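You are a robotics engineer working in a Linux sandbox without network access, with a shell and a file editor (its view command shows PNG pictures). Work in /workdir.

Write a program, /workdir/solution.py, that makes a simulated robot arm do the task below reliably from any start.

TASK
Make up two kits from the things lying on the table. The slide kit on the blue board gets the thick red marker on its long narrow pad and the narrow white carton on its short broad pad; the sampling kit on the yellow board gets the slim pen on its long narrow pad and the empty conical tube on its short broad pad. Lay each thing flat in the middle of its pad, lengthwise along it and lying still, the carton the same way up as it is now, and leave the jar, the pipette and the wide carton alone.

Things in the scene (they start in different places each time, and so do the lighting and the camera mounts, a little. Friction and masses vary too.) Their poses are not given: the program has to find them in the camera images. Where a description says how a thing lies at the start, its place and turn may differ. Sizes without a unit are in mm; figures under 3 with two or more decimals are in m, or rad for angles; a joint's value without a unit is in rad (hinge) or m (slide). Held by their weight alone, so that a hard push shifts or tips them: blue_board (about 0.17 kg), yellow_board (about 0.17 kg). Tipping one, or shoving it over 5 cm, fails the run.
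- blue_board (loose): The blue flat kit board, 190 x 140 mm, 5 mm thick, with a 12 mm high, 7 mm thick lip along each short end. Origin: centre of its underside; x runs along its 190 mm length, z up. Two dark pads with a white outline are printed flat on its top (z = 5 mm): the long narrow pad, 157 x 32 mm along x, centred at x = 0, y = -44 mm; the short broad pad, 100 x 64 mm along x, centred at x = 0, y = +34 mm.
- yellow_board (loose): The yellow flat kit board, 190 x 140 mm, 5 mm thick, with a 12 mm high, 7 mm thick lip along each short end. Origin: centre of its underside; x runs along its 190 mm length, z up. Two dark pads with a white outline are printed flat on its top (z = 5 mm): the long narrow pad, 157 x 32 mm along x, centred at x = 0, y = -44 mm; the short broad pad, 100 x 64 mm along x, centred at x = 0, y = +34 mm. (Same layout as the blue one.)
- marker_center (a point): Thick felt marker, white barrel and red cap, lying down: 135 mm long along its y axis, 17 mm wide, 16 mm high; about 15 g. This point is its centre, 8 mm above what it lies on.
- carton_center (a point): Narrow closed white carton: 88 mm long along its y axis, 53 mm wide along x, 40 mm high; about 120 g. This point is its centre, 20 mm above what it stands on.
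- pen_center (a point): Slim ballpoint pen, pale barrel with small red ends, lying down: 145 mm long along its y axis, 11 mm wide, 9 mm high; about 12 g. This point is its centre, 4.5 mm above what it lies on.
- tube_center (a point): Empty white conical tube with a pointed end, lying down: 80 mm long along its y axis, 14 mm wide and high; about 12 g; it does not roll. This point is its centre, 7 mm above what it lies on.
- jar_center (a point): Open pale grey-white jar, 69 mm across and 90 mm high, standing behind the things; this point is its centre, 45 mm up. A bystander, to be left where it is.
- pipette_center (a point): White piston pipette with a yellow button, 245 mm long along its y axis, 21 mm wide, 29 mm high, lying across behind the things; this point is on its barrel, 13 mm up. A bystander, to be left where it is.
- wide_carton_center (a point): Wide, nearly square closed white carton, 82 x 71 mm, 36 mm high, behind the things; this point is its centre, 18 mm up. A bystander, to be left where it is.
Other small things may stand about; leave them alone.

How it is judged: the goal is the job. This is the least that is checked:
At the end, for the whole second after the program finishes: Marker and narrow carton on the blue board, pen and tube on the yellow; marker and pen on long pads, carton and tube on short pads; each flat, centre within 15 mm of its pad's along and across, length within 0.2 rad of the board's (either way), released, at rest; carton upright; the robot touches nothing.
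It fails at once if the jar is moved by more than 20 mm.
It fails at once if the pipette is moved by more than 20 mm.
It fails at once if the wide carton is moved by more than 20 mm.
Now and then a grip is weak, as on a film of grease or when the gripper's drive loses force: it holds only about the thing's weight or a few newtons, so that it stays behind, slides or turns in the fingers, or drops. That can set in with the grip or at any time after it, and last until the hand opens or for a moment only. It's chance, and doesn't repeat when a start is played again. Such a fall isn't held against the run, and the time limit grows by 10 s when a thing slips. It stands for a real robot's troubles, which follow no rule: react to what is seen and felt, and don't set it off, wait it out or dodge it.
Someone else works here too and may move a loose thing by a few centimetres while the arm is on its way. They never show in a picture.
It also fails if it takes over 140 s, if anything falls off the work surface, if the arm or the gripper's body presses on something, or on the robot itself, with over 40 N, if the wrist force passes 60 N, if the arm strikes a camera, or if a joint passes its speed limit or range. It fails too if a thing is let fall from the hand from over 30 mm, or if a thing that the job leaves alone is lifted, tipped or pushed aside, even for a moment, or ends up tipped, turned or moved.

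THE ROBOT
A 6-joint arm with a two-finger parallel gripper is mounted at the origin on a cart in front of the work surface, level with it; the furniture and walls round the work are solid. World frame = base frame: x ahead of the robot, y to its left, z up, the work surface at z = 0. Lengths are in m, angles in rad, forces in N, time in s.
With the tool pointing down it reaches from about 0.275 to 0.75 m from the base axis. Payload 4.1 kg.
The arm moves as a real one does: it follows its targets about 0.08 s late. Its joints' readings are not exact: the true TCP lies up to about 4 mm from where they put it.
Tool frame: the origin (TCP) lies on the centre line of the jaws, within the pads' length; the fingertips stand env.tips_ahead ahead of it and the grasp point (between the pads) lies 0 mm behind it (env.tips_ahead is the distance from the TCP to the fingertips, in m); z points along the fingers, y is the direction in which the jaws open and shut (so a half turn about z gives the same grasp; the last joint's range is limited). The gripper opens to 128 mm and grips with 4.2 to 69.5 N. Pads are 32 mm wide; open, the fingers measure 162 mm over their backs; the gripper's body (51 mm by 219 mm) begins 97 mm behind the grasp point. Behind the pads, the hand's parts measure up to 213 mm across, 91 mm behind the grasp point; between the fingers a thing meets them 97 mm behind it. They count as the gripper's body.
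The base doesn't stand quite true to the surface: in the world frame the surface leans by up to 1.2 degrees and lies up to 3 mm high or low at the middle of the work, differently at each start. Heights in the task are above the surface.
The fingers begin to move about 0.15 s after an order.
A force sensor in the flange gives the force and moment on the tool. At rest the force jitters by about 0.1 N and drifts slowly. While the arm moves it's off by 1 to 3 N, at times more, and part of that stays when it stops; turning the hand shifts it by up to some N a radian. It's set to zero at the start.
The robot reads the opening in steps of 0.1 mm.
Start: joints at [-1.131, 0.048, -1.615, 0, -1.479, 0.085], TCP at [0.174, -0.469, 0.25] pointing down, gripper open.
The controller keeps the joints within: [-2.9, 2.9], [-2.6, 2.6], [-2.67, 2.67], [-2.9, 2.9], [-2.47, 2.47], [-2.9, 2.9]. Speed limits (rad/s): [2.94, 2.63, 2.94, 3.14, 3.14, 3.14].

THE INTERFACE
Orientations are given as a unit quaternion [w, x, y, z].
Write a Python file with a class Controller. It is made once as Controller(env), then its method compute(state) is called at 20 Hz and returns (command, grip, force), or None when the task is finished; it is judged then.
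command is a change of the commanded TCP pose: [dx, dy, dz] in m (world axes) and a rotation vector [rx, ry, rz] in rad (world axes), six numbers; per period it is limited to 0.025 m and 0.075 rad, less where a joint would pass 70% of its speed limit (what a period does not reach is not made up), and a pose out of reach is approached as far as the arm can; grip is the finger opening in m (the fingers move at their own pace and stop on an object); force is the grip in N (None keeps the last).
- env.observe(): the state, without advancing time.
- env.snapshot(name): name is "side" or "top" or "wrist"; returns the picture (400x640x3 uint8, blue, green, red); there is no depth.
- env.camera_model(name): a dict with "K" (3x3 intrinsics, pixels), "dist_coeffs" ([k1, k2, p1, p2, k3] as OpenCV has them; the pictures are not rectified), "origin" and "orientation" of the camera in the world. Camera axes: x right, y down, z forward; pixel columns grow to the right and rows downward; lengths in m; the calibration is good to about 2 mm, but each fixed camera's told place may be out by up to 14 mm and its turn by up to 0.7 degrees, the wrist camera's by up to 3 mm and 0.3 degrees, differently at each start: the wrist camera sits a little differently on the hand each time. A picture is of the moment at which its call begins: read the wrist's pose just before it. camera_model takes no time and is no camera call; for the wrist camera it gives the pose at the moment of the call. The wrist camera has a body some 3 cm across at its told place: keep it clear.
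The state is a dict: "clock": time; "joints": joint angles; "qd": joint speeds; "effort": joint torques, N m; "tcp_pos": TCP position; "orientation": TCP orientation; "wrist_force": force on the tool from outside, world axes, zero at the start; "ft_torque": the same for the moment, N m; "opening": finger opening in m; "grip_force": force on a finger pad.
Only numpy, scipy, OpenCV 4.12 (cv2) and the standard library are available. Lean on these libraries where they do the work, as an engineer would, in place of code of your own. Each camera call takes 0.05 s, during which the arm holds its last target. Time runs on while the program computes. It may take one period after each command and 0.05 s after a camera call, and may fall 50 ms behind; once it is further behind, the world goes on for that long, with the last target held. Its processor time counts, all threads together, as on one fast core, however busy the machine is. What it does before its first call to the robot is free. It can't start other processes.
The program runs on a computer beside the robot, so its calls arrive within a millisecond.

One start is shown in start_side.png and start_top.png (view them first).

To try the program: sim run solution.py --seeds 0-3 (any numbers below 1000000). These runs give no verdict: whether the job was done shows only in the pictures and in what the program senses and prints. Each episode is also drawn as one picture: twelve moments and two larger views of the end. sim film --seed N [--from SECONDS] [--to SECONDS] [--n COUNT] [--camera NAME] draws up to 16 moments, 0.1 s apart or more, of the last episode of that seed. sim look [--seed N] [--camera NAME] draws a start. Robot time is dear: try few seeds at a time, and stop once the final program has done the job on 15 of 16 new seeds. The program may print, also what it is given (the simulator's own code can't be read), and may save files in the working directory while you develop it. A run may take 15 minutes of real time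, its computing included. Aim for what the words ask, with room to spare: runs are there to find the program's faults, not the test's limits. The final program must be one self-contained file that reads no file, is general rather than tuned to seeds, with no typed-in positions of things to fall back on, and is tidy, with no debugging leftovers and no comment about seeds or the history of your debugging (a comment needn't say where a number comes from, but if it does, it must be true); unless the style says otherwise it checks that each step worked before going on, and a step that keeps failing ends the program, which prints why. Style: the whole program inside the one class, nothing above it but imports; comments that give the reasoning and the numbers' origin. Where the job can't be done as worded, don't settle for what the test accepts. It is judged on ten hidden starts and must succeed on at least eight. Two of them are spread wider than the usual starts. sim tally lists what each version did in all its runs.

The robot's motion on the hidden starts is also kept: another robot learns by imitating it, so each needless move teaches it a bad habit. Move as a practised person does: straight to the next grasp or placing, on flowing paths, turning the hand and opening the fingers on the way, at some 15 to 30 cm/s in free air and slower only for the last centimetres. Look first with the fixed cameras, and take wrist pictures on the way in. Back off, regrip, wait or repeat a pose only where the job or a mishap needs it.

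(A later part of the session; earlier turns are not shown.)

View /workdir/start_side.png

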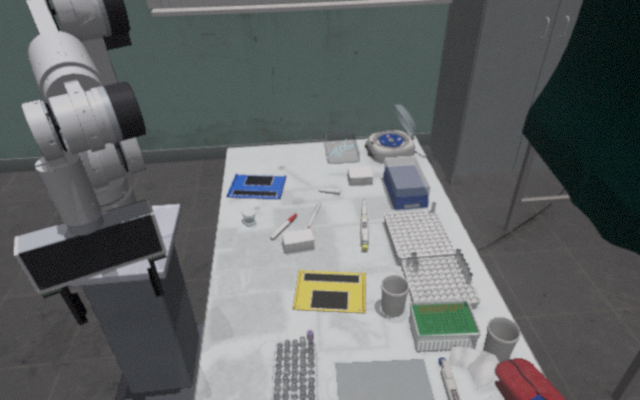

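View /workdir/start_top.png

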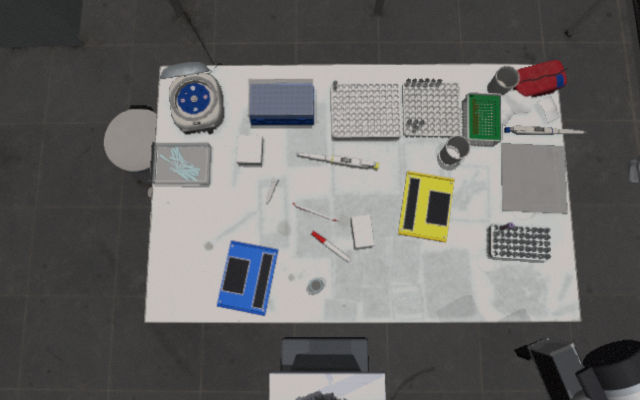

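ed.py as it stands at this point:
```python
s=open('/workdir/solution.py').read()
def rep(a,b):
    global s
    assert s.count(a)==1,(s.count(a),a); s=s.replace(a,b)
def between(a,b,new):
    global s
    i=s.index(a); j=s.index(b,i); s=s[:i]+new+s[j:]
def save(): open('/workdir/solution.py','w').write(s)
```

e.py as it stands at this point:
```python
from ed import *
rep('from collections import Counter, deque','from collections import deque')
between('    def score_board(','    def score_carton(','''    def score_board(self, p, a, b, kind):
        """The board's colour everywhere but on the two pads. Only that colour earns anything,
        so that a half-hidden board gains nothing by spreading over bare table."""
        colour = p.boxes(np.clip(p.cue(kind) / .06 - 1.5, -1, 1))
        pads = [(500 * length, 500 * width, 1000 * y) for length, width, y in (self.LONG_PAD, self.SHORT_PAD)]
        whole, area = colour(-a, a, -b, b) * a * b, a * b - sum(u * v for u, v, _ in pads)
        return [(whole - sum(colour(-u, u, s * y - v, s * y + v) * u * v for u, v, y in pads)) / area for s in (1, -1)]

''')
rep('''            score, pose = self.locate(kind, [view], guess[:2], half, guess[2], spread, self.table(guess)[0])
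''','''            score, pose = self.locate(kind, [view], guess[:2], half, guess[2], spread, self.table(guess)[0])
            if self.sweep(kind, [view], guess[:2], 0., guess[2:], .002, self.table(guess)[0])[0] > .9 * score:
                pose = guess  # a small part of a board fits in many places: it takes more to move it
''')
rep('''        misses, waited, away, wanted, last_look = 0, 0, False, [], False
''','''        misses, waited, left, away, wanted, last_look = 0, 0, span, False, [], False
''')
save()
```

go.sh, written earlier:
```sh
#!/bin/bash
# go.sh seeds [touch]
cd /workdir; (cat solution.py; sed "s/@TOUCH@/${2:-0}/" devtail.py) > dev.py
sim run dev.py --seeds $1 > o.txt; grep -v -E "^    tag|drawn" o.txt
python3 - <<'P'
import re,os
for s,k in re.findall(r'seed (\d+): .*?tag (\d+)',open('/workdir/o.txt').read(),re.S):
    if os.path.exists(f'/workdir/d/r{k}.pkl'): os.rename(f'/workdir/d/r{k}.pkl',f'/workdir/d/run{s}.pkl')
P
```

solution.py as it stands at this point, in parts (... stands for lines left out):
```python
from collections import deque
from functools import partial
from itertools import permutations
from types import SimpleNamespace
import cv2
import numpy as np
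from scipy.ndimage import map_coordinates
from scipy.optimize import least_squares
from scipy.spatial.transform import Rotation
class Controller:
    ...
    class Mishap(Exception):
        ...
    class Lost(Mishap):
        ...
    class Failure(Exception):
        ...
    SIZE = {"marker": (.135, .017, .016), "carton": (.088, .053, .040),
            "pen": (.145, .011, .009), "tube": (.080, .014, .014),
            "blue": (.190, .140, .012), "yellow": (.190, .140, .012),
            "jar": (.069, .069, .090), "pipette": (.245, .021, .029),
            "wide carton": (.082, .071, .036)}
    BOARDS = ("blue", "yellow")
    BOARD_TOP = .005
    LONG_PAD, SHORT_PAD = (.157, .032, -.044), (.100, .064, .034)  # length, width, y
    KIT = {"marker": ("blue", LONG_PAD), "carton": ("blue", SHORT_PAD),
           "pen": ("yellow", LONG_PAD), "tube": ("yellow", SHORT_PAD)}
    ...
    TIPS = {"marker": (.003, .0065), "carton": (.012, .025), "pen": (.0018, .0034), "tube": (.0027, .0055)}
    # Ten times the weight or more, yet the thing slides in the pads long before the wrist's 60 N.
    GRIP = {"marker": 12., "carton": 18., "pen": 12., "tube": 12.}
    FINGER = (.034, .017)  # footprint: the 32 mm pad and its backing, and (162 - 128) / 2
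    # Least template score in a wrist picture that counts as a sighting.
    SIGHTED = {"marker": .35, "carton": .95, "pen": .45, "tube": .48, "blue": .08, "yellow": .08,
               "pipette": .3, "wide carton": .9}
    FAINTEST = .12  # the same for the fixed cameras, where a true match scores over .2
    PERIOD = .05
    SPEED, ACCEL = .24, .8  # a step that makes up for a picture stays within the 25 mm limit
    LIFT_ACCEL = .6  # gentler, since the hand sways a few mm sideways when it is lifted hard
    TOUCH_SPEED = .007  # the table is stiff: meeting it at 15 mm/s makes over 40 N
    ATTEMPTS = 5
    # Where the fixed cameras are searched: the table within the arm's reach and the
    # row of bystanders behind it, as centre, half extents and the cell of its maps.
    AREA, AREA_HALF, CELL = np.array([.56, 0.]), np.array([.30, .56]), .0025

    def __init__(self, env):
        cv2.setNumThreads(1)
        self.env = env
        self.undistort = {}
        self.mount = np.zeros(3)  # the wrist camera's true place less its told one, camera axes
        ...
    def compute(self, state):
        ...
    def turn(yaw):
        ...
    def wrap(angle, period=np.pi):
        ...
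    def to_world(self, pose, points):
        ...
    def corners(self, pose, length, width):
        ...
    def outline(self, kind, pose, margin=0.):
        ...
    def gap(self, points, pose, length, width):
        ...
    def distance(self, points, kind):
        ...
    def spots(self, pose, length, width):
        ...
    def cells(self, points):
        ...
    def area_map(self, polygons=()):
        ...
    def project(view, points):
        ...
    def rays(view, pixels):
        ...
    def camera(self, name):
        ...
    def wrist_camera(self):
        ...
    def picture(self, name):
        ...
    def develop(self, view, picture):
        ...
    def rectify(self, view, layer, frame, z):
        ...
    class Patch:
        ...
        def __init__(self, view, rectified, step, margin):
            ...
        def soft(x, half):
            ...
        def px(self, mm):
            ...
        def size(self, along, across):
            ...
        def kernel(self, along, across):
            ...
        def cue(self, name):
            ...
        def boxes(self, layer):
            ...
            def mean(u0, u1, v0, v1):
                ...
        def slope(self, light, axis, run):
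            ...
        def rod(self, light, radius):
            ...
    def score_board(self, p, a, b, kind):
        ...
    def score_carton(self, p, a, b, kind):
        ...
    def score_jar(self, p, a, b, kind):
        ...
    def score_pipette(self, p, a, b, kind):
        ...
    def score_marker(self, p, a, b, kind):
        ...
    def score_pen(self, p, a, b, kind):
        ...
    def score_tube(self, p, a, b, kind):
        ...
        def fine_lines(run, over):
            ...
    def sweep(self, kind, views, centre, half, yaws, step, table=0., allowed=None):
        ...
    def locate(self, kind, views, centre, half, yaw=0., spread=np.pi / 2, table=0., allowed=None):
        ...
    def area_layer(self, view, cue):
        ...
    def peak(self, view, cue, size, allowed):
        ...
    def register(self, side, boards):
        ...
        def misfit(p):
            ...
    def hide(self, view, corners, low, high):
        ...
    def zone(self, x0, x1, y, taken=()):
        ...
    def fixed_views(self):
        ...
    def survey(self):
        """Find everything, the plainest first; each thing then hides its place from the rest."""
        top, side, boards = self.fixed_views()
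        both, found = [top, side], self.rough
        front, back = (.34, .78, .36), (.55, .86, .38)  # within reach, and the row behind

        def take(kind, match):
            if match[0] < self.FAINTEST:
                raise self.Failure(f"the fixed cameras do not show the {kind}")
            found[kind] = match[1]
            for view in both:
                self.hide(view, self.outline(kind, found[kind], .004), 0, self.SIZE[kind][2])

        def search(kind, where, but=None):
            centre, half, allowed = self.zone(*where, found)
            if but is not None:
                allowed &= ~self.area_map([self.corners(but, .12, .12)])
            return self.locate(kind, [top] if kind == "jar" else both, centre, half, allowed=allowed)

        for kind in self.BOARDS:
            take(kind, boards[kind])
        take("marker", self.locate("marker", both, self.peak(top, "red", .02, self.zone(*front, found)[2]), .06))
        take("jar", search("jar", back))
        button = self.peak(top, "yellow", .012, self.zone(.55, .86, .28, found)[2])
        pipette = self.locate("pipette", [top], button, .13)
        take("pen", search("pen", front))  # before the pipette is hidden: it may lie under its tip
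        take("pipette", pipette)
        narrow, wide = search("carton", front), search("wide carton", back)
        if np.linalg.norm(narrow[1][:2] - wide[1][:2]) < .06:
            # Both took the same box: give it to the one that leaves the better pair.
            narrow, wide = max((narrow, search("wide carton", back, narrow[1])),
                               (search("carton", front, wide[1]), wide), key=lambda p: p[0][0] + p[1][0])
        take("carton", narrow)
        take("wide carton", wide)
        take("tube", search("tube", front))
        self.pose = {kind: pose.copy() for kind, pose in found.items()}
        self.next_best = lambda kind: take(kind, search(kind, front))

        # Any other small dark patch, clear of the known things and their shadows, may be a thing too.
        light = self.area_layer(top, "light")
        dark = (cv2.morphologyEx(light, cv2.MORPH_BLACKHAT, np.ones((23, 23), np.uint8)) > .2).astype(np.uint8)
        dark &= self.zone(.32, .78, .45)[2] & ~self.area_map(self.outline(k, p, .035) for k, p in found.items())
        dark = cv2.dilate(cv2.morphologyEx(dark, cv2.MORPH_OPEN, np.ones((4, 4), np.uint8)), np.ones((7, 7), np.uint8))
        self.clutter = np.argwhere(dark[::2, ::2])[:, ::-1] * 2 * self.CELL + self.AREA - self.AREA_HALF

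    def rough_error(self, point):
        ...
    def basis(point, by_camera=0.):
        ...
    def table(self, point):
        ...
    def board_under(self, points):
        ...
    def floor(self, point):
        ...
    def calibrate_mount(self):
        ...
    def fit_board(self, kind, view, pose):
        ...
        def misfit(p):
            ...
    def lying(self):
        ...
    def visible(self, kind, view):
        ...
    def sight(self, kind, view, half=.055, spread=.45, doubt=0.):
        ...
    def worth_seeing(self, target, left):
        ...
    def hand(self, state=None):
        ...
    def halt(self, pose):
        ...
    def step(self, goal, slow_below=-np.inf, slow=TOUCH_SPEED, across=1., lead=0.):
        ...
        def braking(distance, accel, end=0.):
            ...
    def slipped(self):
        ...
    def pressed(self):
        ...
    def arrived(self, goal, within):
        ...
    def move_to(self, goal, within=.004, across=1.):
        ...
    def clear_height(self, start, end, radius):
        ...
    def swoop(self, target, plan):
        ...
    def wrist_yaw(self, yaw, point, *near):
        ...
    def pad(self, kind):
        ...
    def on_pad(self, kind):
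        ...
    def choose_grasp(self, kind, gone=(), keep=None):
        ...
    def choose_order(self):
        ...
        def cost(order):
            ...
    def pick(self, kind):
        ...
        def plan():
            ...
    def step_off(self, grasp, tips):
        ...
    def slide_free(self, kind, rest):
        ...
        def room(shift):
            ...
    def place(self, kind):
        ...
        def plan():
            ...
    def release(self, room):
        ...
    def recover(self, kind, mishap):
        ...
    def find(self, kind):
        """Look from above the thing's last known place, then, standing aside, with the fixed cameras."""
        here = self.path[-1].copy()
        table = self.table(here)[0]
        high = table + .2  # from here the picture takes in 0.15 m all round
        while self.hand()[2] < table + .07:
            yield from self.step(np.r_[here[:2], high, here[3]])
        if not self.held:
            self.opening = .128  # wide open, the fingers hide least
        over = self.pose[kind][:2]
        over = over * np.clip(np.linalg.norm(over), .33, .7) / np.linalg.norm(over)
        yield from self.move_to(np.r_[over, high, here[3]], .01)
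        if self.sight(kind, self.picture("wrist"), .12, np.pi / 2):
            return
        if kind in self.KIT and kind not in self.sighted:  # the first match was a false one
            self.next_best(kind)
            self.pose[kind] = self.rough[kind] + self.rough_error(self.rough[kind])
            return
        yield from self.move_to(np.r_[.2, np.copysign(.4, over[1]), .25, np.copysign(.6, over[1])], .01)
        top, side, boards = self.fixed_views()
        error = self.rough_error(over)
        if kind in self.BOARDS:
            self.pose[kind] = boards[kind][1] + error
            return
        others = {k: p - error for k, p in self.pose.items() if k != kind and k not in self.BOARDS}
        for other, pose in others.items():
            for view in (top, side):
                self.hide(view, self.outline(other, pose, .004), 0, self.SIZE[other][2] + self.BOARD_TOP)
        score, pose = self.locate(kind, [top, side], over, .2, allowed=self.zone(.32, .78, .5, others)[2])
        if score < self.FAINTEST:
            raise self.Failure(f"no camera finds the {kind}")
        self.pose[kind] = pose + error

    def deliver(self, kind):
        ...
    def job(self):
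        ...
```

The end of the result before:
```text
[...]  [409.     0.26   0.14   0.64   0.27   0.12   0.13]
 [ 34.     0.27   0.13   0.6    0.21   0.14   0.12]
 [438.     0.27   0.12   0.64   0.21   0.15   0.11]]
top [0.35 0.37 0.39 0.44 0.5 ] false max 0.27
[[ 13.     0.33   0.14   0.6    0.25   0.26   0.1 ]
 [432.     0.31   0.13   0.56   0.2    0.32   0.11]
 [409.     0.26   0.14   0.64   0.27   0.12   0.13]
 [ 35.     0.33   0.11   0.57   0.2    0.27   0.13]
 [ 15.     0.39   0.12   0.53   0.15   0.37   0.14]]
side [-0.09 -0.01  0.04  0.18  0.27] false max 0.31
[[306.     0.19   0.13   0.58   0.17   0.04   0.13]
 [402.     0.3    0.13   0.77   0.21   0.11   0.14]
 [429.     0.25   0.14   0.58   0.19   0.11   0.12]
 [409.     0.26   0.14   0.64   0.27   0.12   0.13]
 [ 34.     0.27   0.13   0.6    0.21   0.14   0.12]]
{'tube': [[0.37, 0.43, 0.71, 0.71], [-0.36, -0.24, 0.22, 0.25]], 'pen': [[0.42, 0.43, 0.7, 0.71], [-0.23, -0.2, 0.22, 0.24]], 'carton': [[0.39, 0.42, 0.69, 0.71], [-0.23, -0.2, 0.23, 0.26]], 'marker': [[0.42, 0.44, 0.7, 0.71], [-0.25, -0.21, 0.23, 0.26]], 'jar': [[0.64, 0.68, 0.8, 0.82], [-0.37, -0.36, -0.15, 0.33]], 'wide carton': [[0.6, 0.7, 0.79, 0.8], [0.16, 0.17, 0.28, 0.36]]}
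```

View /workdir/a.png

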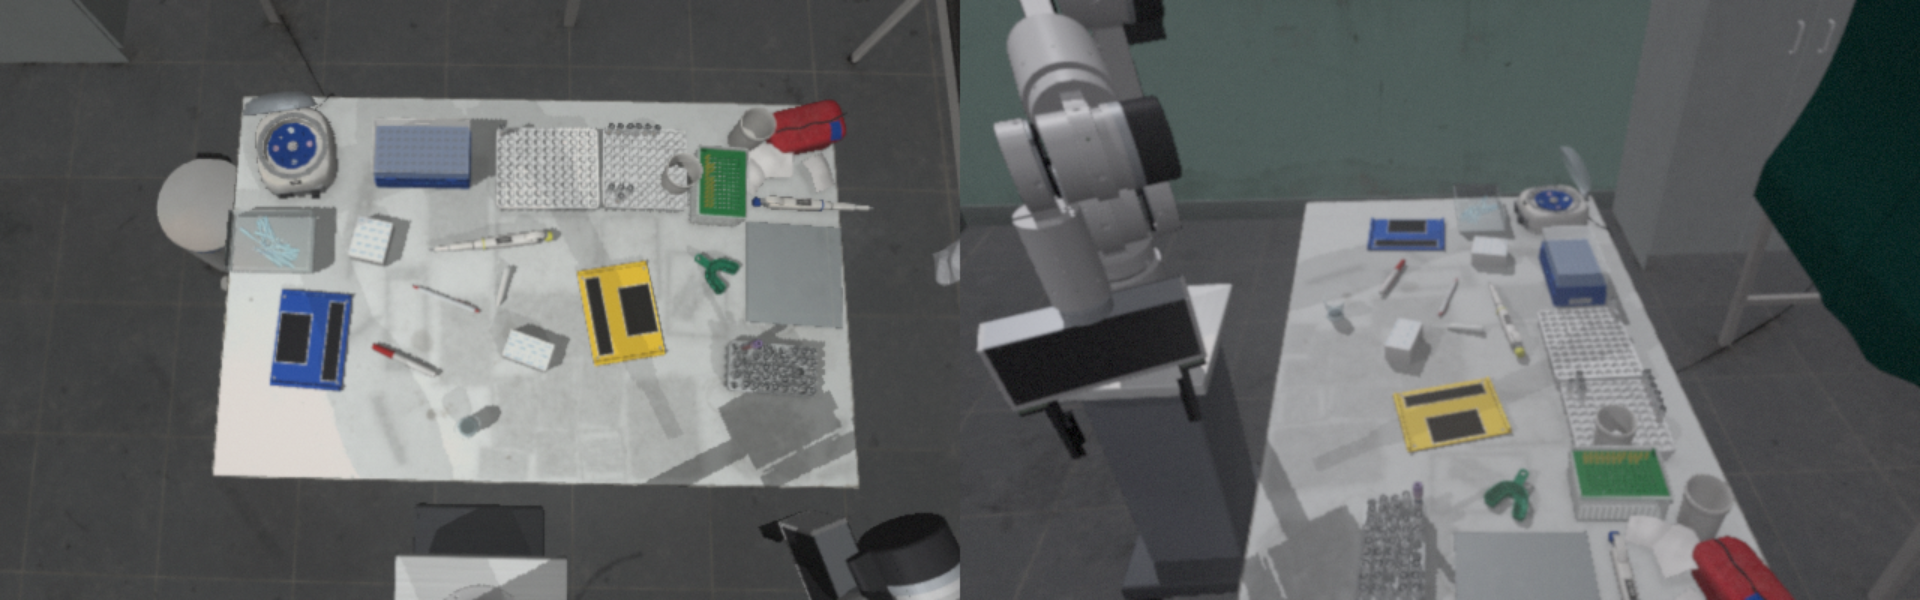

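```bash
cd /workdir && cp solution.py prev.py && cat > e.py <<'E'
from ed import *
rep('np.array([.56, 0.]), np.array([.30, .56])','np.array([.59, 0.]), np.array([.33, .56])')
rep('''            return self.locate(kind, [top] if kind == "jar" else both, centre, half, allowed=allowed)
''','''            if kind == "tube":  # a sunlit strip between a board and a shadow looks much like it
                allowed &= ~self.area_map(self.outline(k, found[k], .016) for k in self.BOARDS)
            # The jar's rim and the pen's small red ends show well only from above.
            return self.locate(kind, [top] if kind in ("jar", "pen") else both, centre, half, allowed=allowed)
''')
rep('take("jar", search("jar", back))','take("jar", search("jar", (.55, .90, .46)))')
rep("a sunlit strip","a lit strip")
save()
E
python3 e.py; OMP_NUM_THREADS=1 python3 t11.py s_new.pkl; python3 - <<'E'
import pickle,numpy as np
a,b=[pickle.load(open(f'/workdir/s_{n}.pkl','rb')) for n in('old','new')]
for k in a:
    for n in a[k]:
        d=np.linalg.norm(a[k][n][:2]-b[k][n][:2])
        if d>.006: print(k,n,a[k][n].round(3),b[k][n].round(3))
E
```

```text
[(15, [0.53]), (414, [0.55]), (432, [0.56]), (429, [0.57]), (444, [0.57]), (449, [0.57]), (30, [0.58]), (35, [0.58]), (306, [0.58]), (34, [0.59]), (9, [0.6]), (13, [0.6])] 1.551188118811881
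23 jar [ 0.747 -0.209 -1.541] [ 0.666 -0.452 -1.631]
306 pen [ 0.594 -0.011  1.488] [ 0.694 -0.08   1.852]
306 tube [ 0.679 -0.053 -1.225] [ 0.592 -0.016  1.511]
417 jar [ 0.699  0.33  -1.511] [ 0.68  -0.433 -1.511]
444 tube [ 0.369 -0.362 -1.315] [ 0.696  0.094 -0.286]
```

```bash
cd /workdir && cat > e.py <<'E'
from ed import *
rep('np.array([.59, 0.]), np.array([.33, .56])','np.array([.56, 0.]), np.array([.30, .56])')
rep('take("jar", search("jar", (.55, .90, .46)))','take("jar", search("jar", back))')
rep('''        score, pose = self.locate(kind, [top, side], over, .2, allowed=self.zone(.32, .78, .5, others)[2])
''','''        score, pose = self.locate(kind, [top] if kind == "pen" else [top, side], over, .2,
                                  allowed=self.zone(.32, .78, .5, others)[2])
''')
save()
E
python3 e.py; OMP_NUM_THREADS=1 python3 t11.py s_new.pkl; python3 - <<'E'
import pickle,numpy as np
a,b=[pickle.load(open(f'/workdir/s_{n}.pkl','rb')) for n in('old','new')]
for k in a:
    for n in a[k]:
        d=np.linalg.norm(a[k][n][:2]-b[k][n][:2])
        if d>.006: print(k,n,a[k][n].round(3),b[k][n].round(3))
E
./go.sh 306,409,434,450,455
```

```text
[(15, [0.53]), (414, [0.55]), (432, [0.56]), (429, [0.57]), (444, [0.57]), (449, [0.57]), (30, [0.58]), (35, [0.58]), (306, [0.58]), (34, [0.59]), (9, [0.6]), (13, [0.6])] 1.5383168316831684
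306 pen [ 0.594 -0.011  1.488] [ 0.694 -0.08   1.852]
306 tube [ 0.679 -0.053 -1.225] [ 0.592 -0.016  1.511]
444 tube [ 0.369 -0.362 -1.315] [ 0.696  0.094 -0.286]
seed 306: ran (34.18 s, 1.53 s of it while the program computed)
  peaks (forces smoothed over 0.04 s; joint_speed as a share of its limit): {'wrist_N': 15.89, 'joint_speed': 0.6}; upsets: ['marker was moved 31 mm at 4.1 s']
  printed:
    5.18 at carton touched=False xy=[0.481 0.014] yaw=-0.86 tips-table=13.34 sig=3.13
       grip 52.9 F=18.0 [0.    0.    0.015] worth 20
    8.83 at blue touched=True xy=[ 0.548 -0.287] yaw=0.21 tips-table=13.01 sig=0.92
       placed carton [ 2. -2.] 0.0
    12.03 at tube touched=True xy=[ 0.588 -0.03 ] yaw=1.48 tips-table=2.91 sig=1.74
       grip 13.4 F=12.0 [0.    0.    0.015] worth 20
    15.78 at yellow touched=False xy=[0.407 0.308] yaw=-0.30 tips-table=6.97 sig=0.67
       placed tube [-3.  3.] 0.0
    19.18 at marker touched=False xy=[0.49  0.195] yaw=1.13 tips-table=3.68 sig=0.45
       grip 14.2 F=12.0 [-0.03   0.     0.015] worth 17
    23.68 at blue touched=False xy=[ 0.536 -0.37 ] yaw=0.21 tips-table=9.15 sig=0.75
       placed marker [ 0. -2.] 0.018
    27.28 at pen touched=False xy=[ 0.685 -0.086] yaw=-1.31 tips-table=2.49 sig=0.66
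       grip 9.3 F=12.0 [0.    0.    0.015] worth 20
    31.88 at yellow touched=False xy=[0.43  0.383] yaw=-0.30 tips-table=7.74 sig=0.66
       placed pen [-0.  0.] -0.017
    Both kits are made up.
seed 409: ran (31.21 s, 1.51 s of it while the program computed)
  peaks (forces smoothed over 0.04 s; joint_speed as a share of its limit): {'wrist_N': 18.96, 'joint_speed': 0.35}
  printed:
    5.01 at carton touched=False xy=[ 0.534 -0.115] yaw=0.71 tips-table=13.67 sig=1.36
       grip 52.9 F=18.0 [0.    0.    0.015] worth 20
    8.51 at blue touched=True xy=[0.481 0.264] yaw=0.22 tips-table=18.20 sig=0.99
       placed carton [ 1.9 -2.4] -0.0
    11.26 at marker touched=False xy=[0.501 0.051] yaw=-0.86 tips-table=3.58 sig=0.85
       grip 15.5 F=12.0 [0.    0.    0.015] worth 18
    14.26 at blue touched=False xy=[0.497 0.187] yaw=0.22 tips-table=9.14 sig=0.90
       placed marker [ 0. -2.] -0.018
    17.41 at pen touched=False xy=[0.702 0.087] yaw=0.03 tips-table=0.88 sig=1.40
       grip 9.4 F=12.0 [0.    0.    0.015] worth 20
    21.91 at yellow touched=False xy=[ 0.567 -0.264] yaw=0.29 tips-table=6.16 sig=0.85
       placed pen [-1.  1.] 0.0
    25.31 at tube touched=False xy=[ 0.45  -0.011] yaw=-0.08 tips-table=3.39 sig=0.99
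       grip 13.4 F=12.0 [0.    0.    0.015] worth 20
    28.91 at yellow touched=False xy=[ 0.589 -0.339] yaw=0.29 tips-table=8.71 sig=0.80
       placed tube [1. 1.] 0.0
    Both kits are made up.
seed 434: ran (30.22 s, 1.47 s of it while the program computed)
  peaks (forces smoothed over 0.04 s; joint_speed as a share of its limit): {'wrist_N': 10.04, 'joint_speed': 0.59}
  printed:
    4.62 at carton touched=False xy=[ 0.501 -0.142] yaw=-1.86 tips-table=13.51 sig=1.43
       grip 52.9 F=18.0 [0.    0.    0.015] worth 20
    8.12 at blue touched=True xy=[ 0.545 -0.314] yaw=-0.01 tips-table=16.99 sig=0.84
       placed carton [ 0.3 -2.3] -0.0
    11.37 at tube touched=False xy=[ 0.616 -0.127] yaw=-1.43 tips-table=2.80 sig=1.45
       grip 13.4 F=12.0 [0.    0.    0.015] worth 20
    15.07 at yellow touched=False xy=[0.465 0.174] yaw=-0.05 tips-table=6.98 sig=0.90
       placed tube [-3.  1.] 0.0
    17.82 at pen touched=False xy=[0.46  0.098] yaw=-0.15 tips-table=2.41 sig=0.73
       grip 8.9 F=11.8 [0.    0.    0.006] worth 10
    20.52 at yellow touched=False xy=[0.469 0.252] yaw=-0.05 tips-table=7.75 sig=0.77
       placed pen [-0.  2.] 0.0
    23.97 at marker touched=False xy=[0.613 0.014] yaw=1.48 tips-table=3.61 sig=0.86
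       grip 15.5 F=12.0 [0.    0.    0.015] worth 20
    27.92 at blue touched=False xy=[ 0.544 -0.391] yaw=-0.01 tips-table=8.88 sig=0.89
       placed marker [-1. -2.] -0.018
    Both kits are made up.
seed 450: ran (31.0 s, 1.5 s of it while the program computed)
  peaks (forces smoothed over 0.04 s; joint_speed as a share of its limit): {'wrist_N': 19.7, 'joint_speed': 0.59}
  printed:
    5.05 at carton touched=False xy=[ 0.68  -0.202] yaw=0.65 tips-table=13.57 sig=2.20
       grip 52.9 F=18.0 [0.    0.    0.015] worth 20
    8.35 at blue touched=True xy=[ 0.479 -0.313] yaw=-0.22 tips-table=18.73 sig=1.34
       placed carton [ 0.5 -1.5] -0.0
    11.75 at marker touched=False xy=[ 0.591 -0.113] yaw=-1.75 tips-table=3.13 sig=1.82
       grip 15.6 F=12.0 [0.03  0.    0.015] worth 9
    15.35 at blue touched=False xy=[ 0.491 -0.395] yaw=-0.23 tips-table=8.51 sig=1.51
       placed marker [ 0. -1.] -0.018
    19.20 at tube touched=False xy=[ 0.558 -0.037] yaw=-1.74 tips-table=1.77 sig=2.01
       grip 13.4 F=17.5 [0.    0.    0.015] worth 20
    22.70 at yellow touched=False xy=[0.559 0.173] yaw=-0.16 tips-table=5.27 sig=0.94
       placed tube [-4.  2.] 0.0
    25.55 at pen touched=False xy=[0.658 0.034] yaw=-0.74 tips-table=1.83 sig=1.01
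       grip 9.2 F=12.0 [0.    0.    0.015] worth 20
    28.70 at yellow touched=False xy=[0.571 0.25 ] yaw=-0.15 tips-table=7.37 sig=0.80
       placed pen [1. 1.] 0.0
    Both kits are made up.
seed 455: ran (32.6 s, 1.35 s of it while the program computed)
  peaks (forces smoothed over 0.04 s; joint_speed as a share of its limit): {'wrist_N': 10.27, 'joint_speed': 0.46}
  printed:
    5.25 at marker touched=False xy=[ 0.526 -0.107] yaw=-0.41 tips-table=3.60 sig=1.63
       grip 15.6 F=11.9 [0.    0.    0.015] worth 20
    9.05 at blue touched=False xy=[ 0.45  -0.402] yaw=0.29 tips-table=9.03 sig=1.22
       placed marker [ 1. -1.] 0.036
    12.50 at pen touched=True xy=[ 0.648 -0.242] yaw=-0.12 tips-table=1.24 sig=1.82
       grip 9.3 F=12.0 [0.    0.    0.015] worth 20
    17.35 at yellow touched=False xy=[0.524 0.337] yaw=0.07 tips-table=7.32 sig=0.83
       placed pen [-2.  2.] 0.0
    20.40 at tube touched=False xy=[0.525 0.117] yaw=0.65 tips-table=3.27 sig=0.68
       grip 13.4 F=12.0 [0.    0.    0.015] worth 20
    23.35 at yellow touched=False xy=[0.53 0.26] yaw=0.07 tips-table=8.68 sig=0.74
       placed tube [-2.1  4. ] 0.03
    26.40 at carton touched=False xy=[0.65  0.119] yaw=1.70 tips-table=13.62 sig=0.57
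       grip 52.9 F=18.0 [0.    0.    0.015] worth 20
    30.35 at blue touched=True xy=[ 0.428 -0.327] yaw=0.29 tips-table=19.59 sig=0.90
       placed carton [ 1.6 -2.5] 0.001
    Both kits are made up.
5 run
```

```bash
cd /workdir && sed -i 's/# the same for the fixed cameras, where a true match scores over .2/# the same for the fixed cameras, low enough for the tube in glaring light/' solution.py; python3 -m pyflakes solution.py; awk 'length>120{print FILENAME": "FNR}' solution.py; md5sum solution.py; sim tally | tail -1; sim run solution.py --seeds 500-505 | tee f1.txt | grep -v drawn
```

```text
7cf4369bcef6d6b3a032482484478c11  solution.py
The program as it stands hasn't run.
seed 500: ran (37.68 s, 1.43 s of it while the program computed)
  peaks (forces smoothed over 0.04 s; joint_speed as a share of its limit): {'wrist_N': 17.39, 'joint_speed': 0.57}; upsets: ['marker was moved 22 mm at 7.2 s']
  printed:
    26.9 s: the pen slipped out of the fingers
    28.3 s: the wrist camera does not find the pen
    Both kits are made up.
seed 501: ran (34.51 s, 1.46 s of it while the program computed)
  peaks (forces smoothed over 0.04 s; joint_speed as a share of its limit): {'wrist_N': 3.86, 'joint_speed': 0.38}
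  printed:
    Both kits are made up.
seed 502: ran (31.52 s, 1.48 s of it while the program computed)
  peaks (forces smoothed over 0.04 s; joint_speed as a share of its limit): {'wrist_N': 14.56, 'joint_speed': 0.54}; upsets: ['marker was moved 20 mm at 3.7 s']
  printed:
    Both kits are made up.
seed 503: ran (34.55 s, 1.5 s of it while the program computed)
  peaks (forces smoothed over 0.04 s; joint_speed as a share of its limit): {'wrist_N': 11.36, 'joint_speed': 0.44}
  printed:
    Both kits are made up.
seed 504: ran (31.17 s, 1.42 s of it while the program computed)
  peaks (forces smoothed over 0.04 s; joint_speed as a share of its limit): {'wrist_N': 12.94, 'joint_speed': 0.34}
  printed:
    Both kits are made up.
seed 505: ran (30.62 s, 1.42 s of it while the program computed)
  peaks (forces smoothed over 0.04 s; joint_speed as a share of its limit): {'wrist_N': 15.65, 'joint_speed': 0.58}
  printed:
    Both kits are made up.
6 run
```

```bash
cd /workdir && cat > ends2.py <<'E'
import sys,re,cv2,numpy as np
t=open(sys.argv[1]).read(); ims=[]
for s,f in re.findall(r'seed (\d+) drawn, picture: (\S+)',t):
    im=cv2.imread(f)[675:]; im=np.hstack([cv2.resize(im[:,:600],(480,360),interpolation=cv2.INTER_AREA),cv2.resize(im[110:350,690:1200],(765,360),interpolation=cv2.INTER_CUBIC)])
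    cv2.putText(im,s,(490,25),0,.9,(0,255,255),2); ims.append(im)
cv2.imwrite('a.png',np.vstack(ims))
E
python3 ends2.py f1.txt; sim film --seed 500 --from 25.6 --to 33 --n 16 --camera wrist; sim tally | tail -3
```

View /workdir/a.png

```text
picture: /workdir/pics/part_11_500.png
version 23, solution.py: 10 runs, on seeds 300-309; peak wrist force 22 N, highest fall 0 mm, largest shift of a thing to be left alone 0 mm
version 24, dev.py: 5 runs, on seeds 306,409,434,450,455; peak wrist force 20 N, highest fall 0 mm, largest shift of a thing to be left alone 0 mm
version 25, solution.py as it stands: 6 runs, on seeds 500-505; peak wrist force 17 N, highest fall 8 mm, largest shift of a thing to be left alone 0 mm
```

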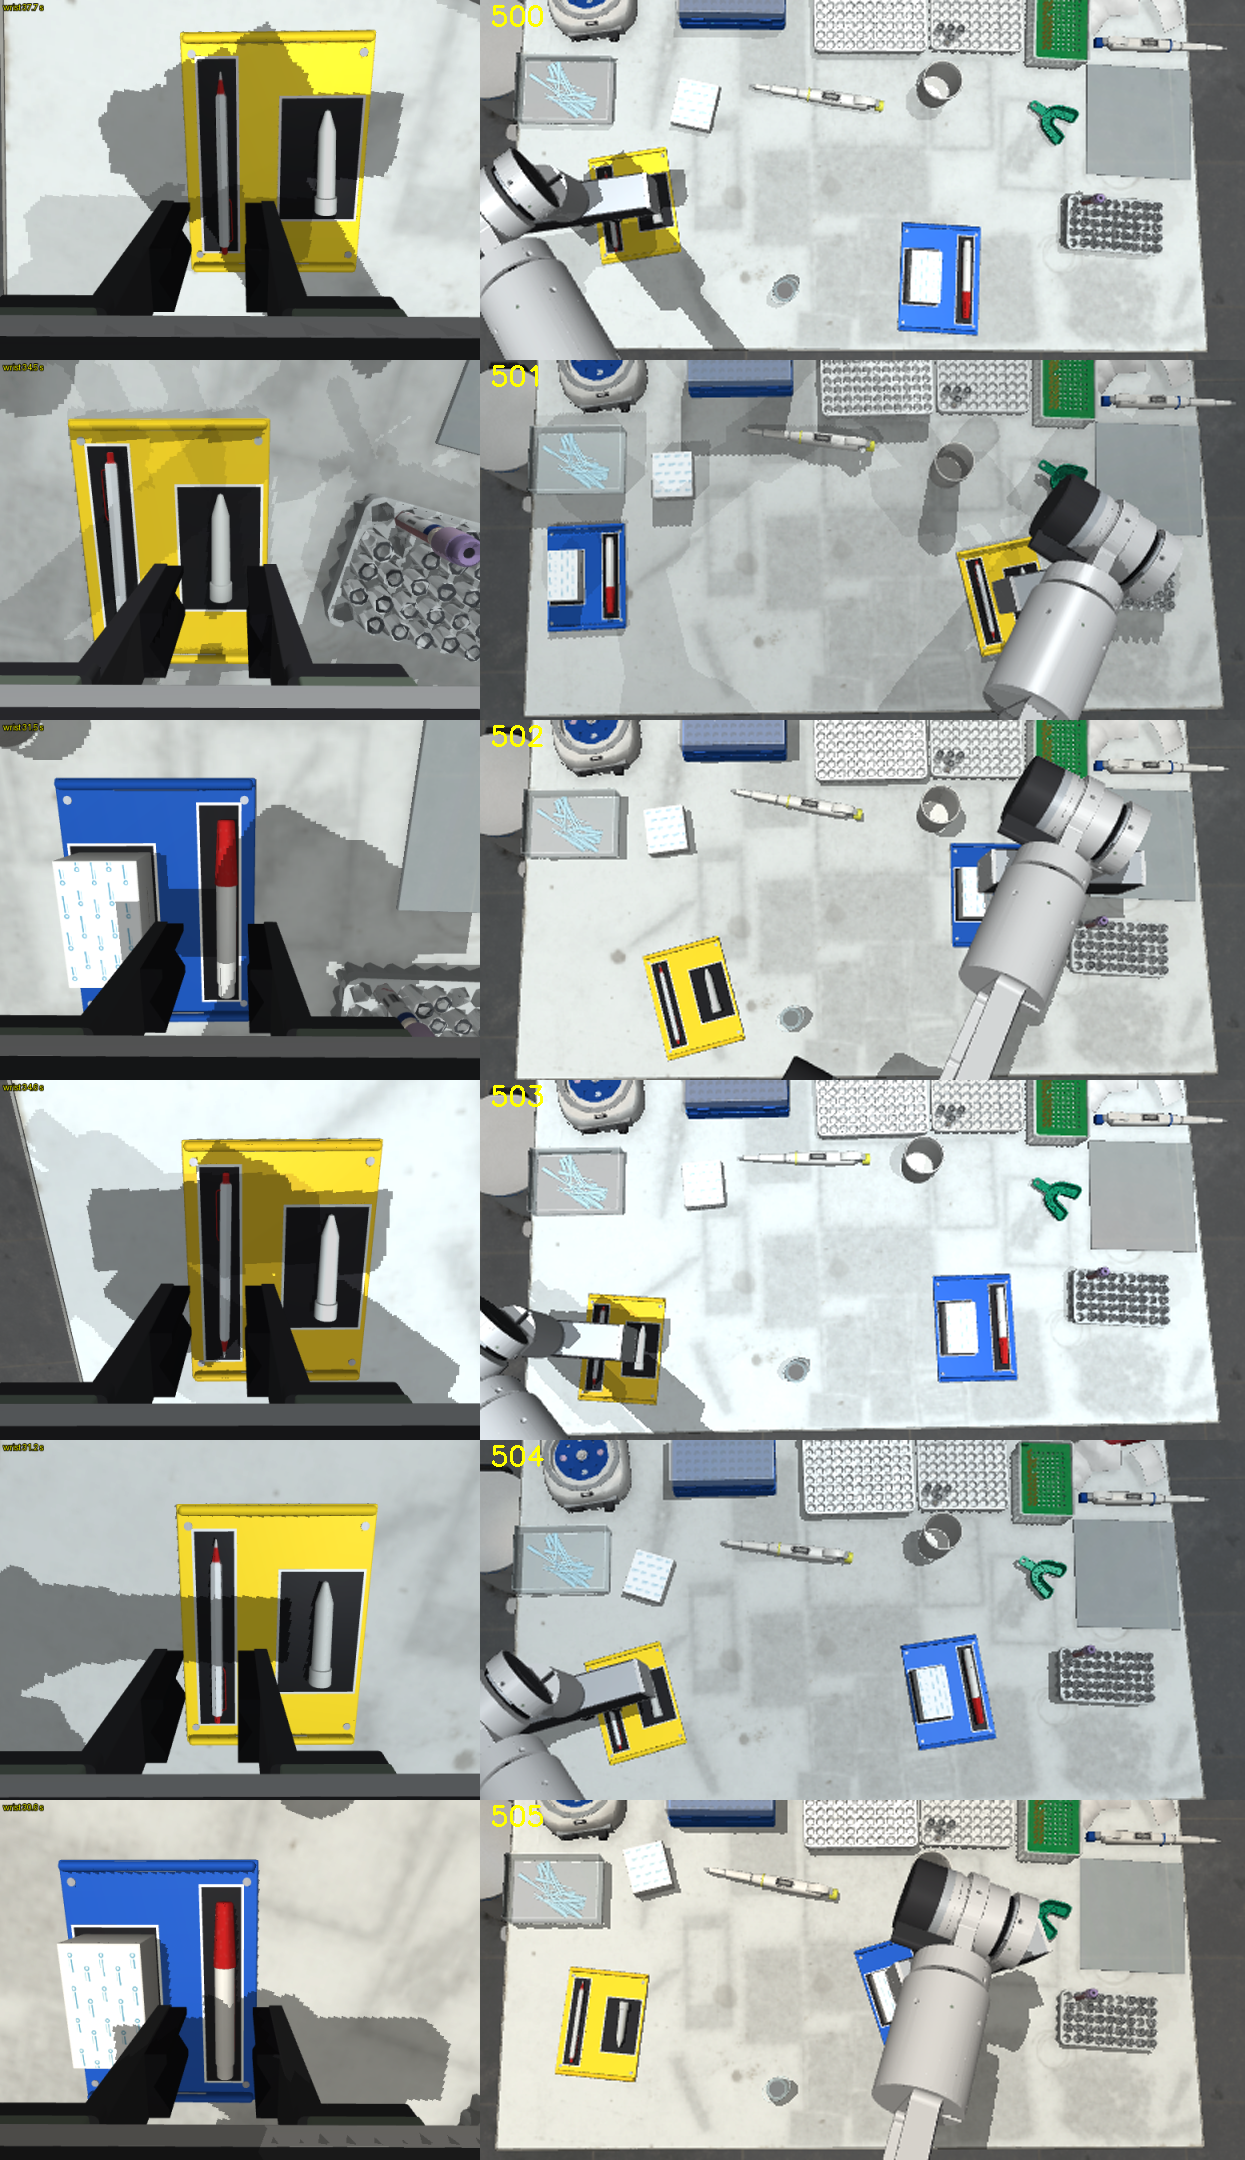

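```bash
cd /workdir && sim run solution.py --seeds 506-510 | tee f2.txt | grep -v drawn; python3 ends2.py f2.txt
```

View /workdir/a.png

```text
seed 506: ran (29.78 s, 1.43 s of it while the program computed)
  peaks (forces smoothed over 0.04 s; joint_speed as a share of its limit): {'wrist_N': 15.48, 'joint_speed': 0.53}; upsets: ['marker was moved 34 mm at 4.2 s']
  printed:
    Both kits are made up.
seed 507: ran (33.15 s, 1.35 s of it while the program computed)
  peaks (forces smoothed over 0.04 s; joint_speed as a share of its limit): {'wrist_N': 13.14, 'joint_speed': 0.59}
  printed:
    Both kits are made up.
seed 508: ran (34.86 s, 1.36 s of it while the program computed)
  peaks (forces smoothed over 0.04 s; joint_speed as a share of its limit): {'wrist_N': 15.04, 'joint_speed': 0.48}; upsets: ['marker was moved 34 mm at 4.7 s']
  printed:
    Both kits are made up.
seed 509: ran (31.46 s, 1.36 s of it while the program computed)
  peaks (forces smoothed over 0.04 s; joint_speed as a share of its limit): {'wrist_N': 11.9, 'joint_speed': 0.58}
  printed:
    Both kits are made up.
seed 510: ran (36.6 s, 1.4 s of it while the program computed)
  peaks (forces smoothed over 0.04 s; joint_speed as a share of its limit): {'wrist_N': 16.1, 'joint_speed': 0.37}
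  printed:
    27.9 s: the grip on the pen is weak
    Both kits are made up.
5 run
```

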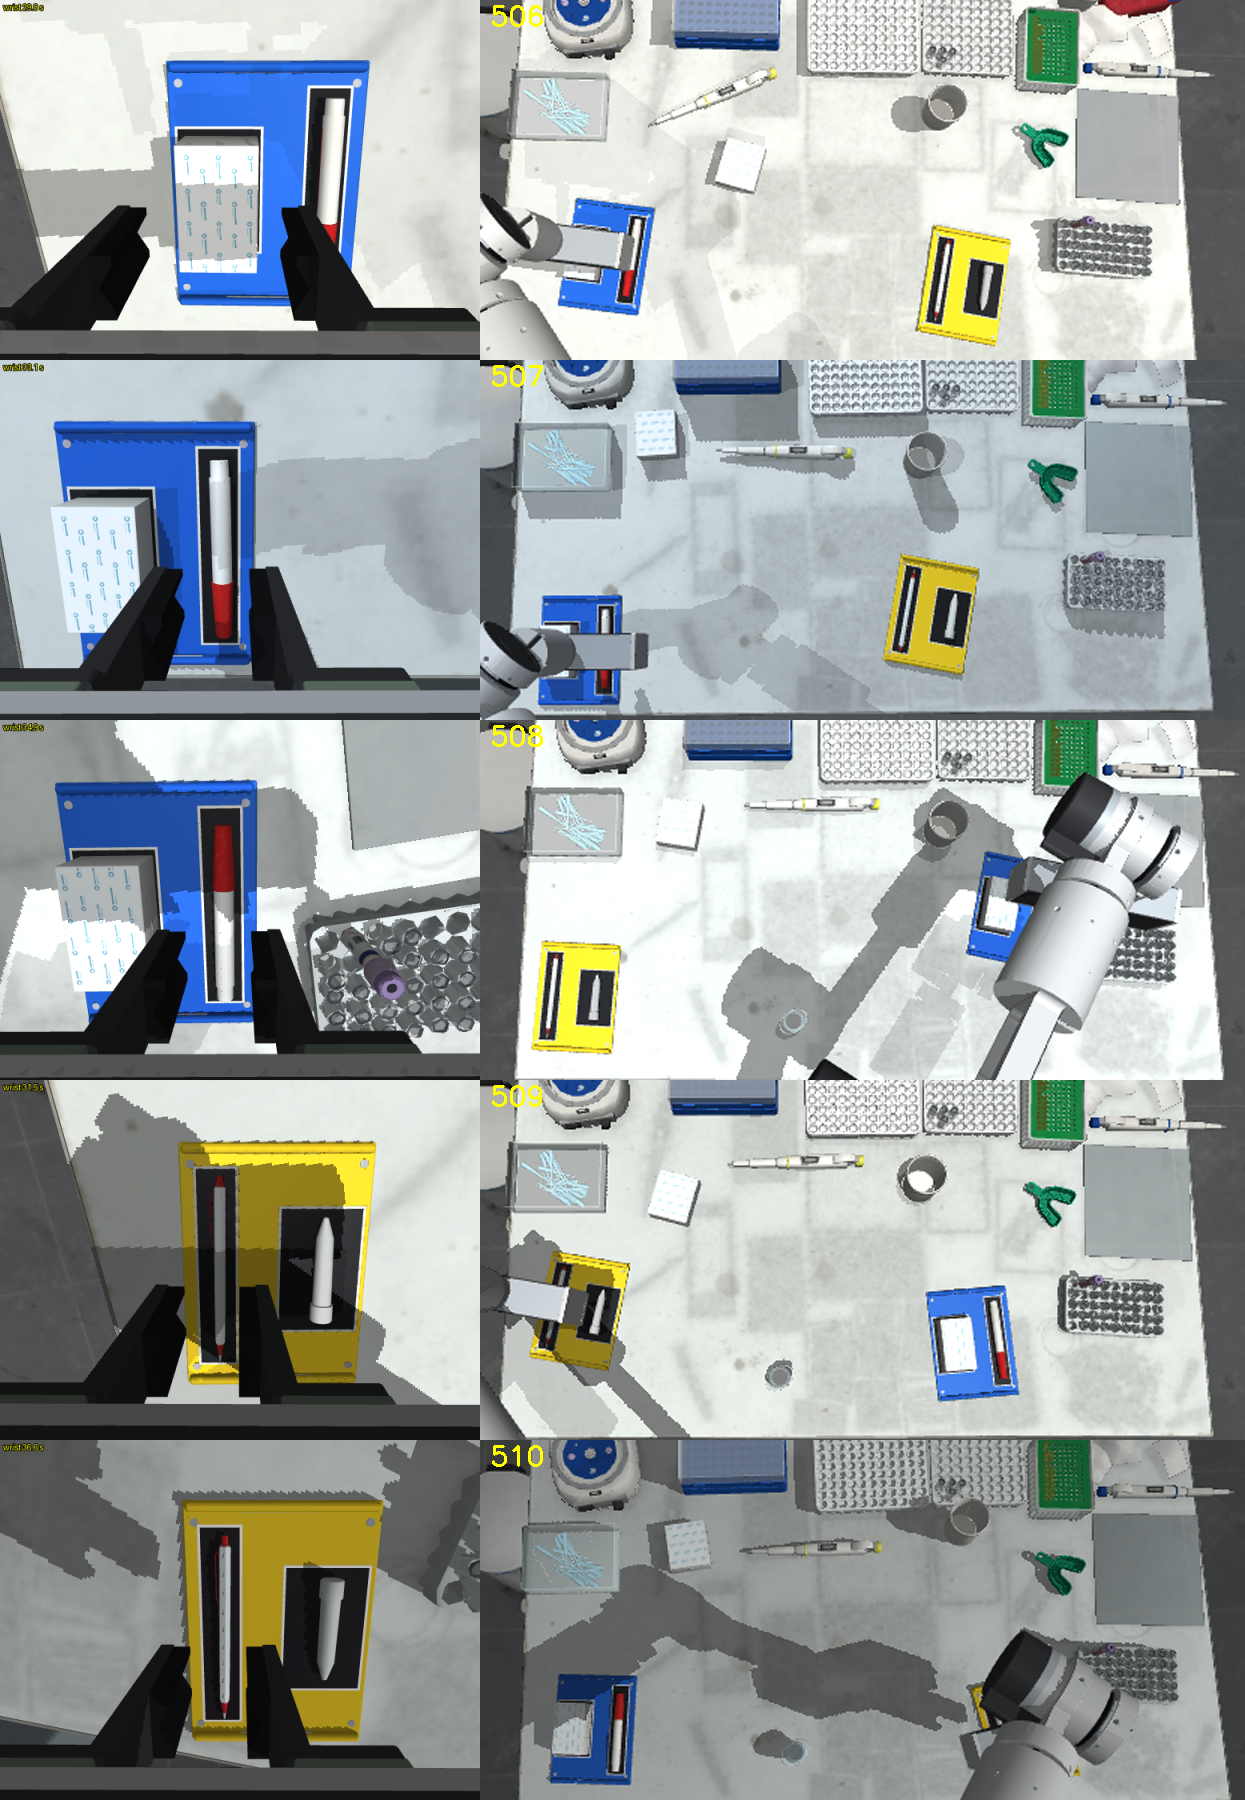

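```bash
cd /workdir && sim run solution.py --seeds 511-515 | tee f3.txt | grep -v drawn; python3 ends2.py f3.txt; sim tally | tail -4; md5sum solution.py
```

View /workdir/a.png

```text
seed 511: ran (31.83 s, 1.33 s of it while the program computed)
  peaks (forces smoothed over 0.04 s; joint_speed as a share of its limit): {'wrist_N': 19.15, 'joint_speed': 0.54}
  printed:
    Both kits are made up.
seed 512: ran (33.85 s, 1.35 s of it while the program computed)
  peaks (forces smoothed over 0.04 s; joint_speed as a share of its limit): {'wrist_N': 16.25, 'joint_speed': 0.54}
  printed:
    Both kits are made up.
seed 513: ran (36.38 s, 1.48 s of it while the program computed)
  peaks (forces smoothed over 0.04 s; joint_speed as a share of its limit): {'wrist_N': 28.26, 'joint_speed': 0.45}; upsets: ['marker was moved 31 mm at 3.6 s']
  printed:
    Both kits are made up.
seed 514: ran (29.22 s, 1.27 s of it while the program computed)
  peaks (forces smoothed over 0.04 s; joint_speed as a share of its limit): {'wrist_N': 23.31, 'joint_speed': 0.41}
  printed:
    Both kits are made up.
seed 515: ran (33.47 s, 1.43 s of it while the program computed)
  peaks (forces smoothed over 0.04 s; joint_speed as a share of its limit): {'wrist_N': 14.94, 'joint_speed': 0.59}
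  printed:
    Both kits are made up.
5 run
version 22, dev.py: 2 runs, on seeds 203,306; peak wrist force 20 N, highest fall 0 mm, largest shift of a thing to be left alone 0 mm
version 23, solution.py: 10 runs, on seeds 300-309; peak wrist force 22 N, highest fall 0 mm, largest shift of a thing to be left alone 0 mm
version 24, dev.py: 5 runs, on seeds 306,409,434,450,455; peak wrist force 20 N, highest fall 0 mm, largest shift of a thing to be left alone 0 mm
version 25, solution.py as it stands: 16 runs, on seeds 500-515; peak wrist force 28 N, highest fall 8 mm, largest shift of a thing to be left alone 0 mm
7cf4369bcef6d6b3a032482484478c11  solution.py
```

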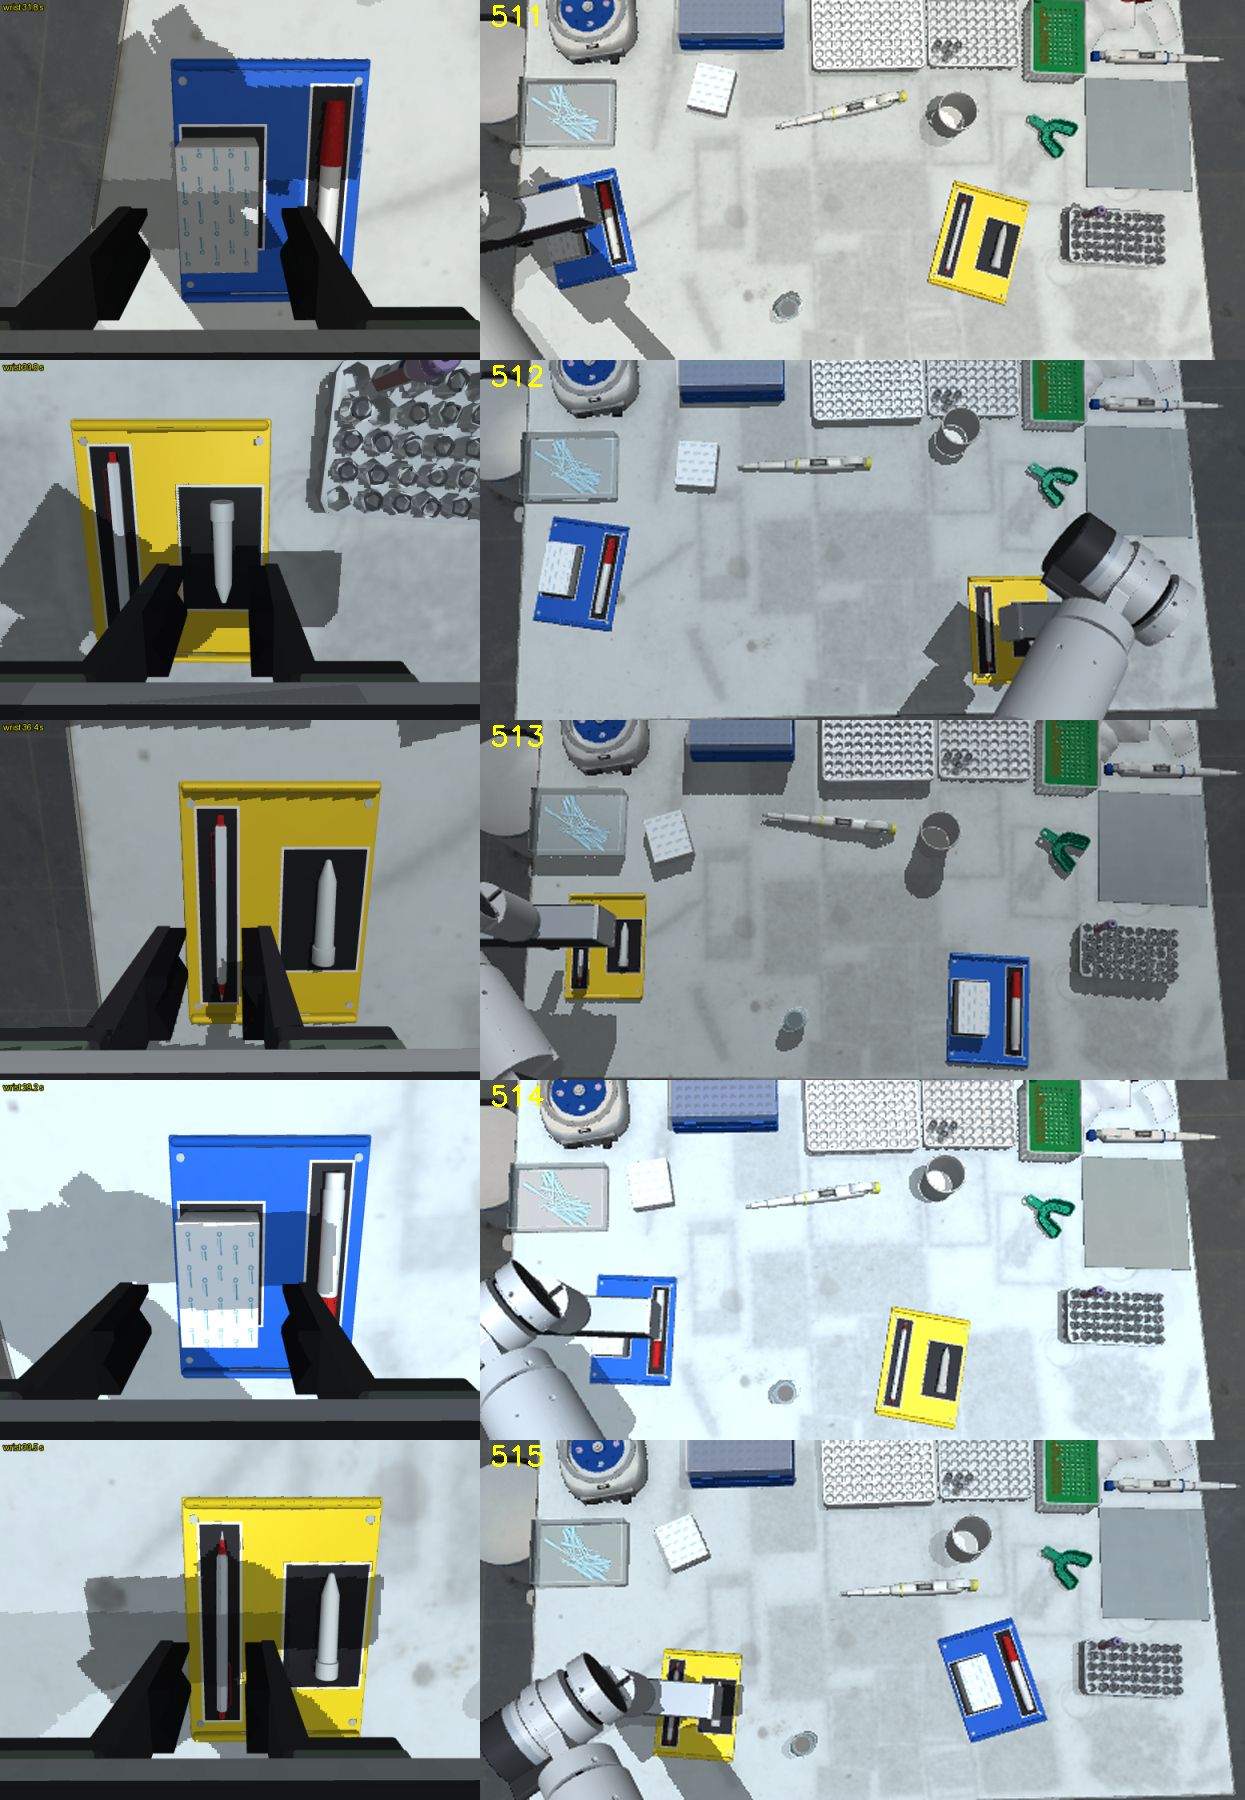

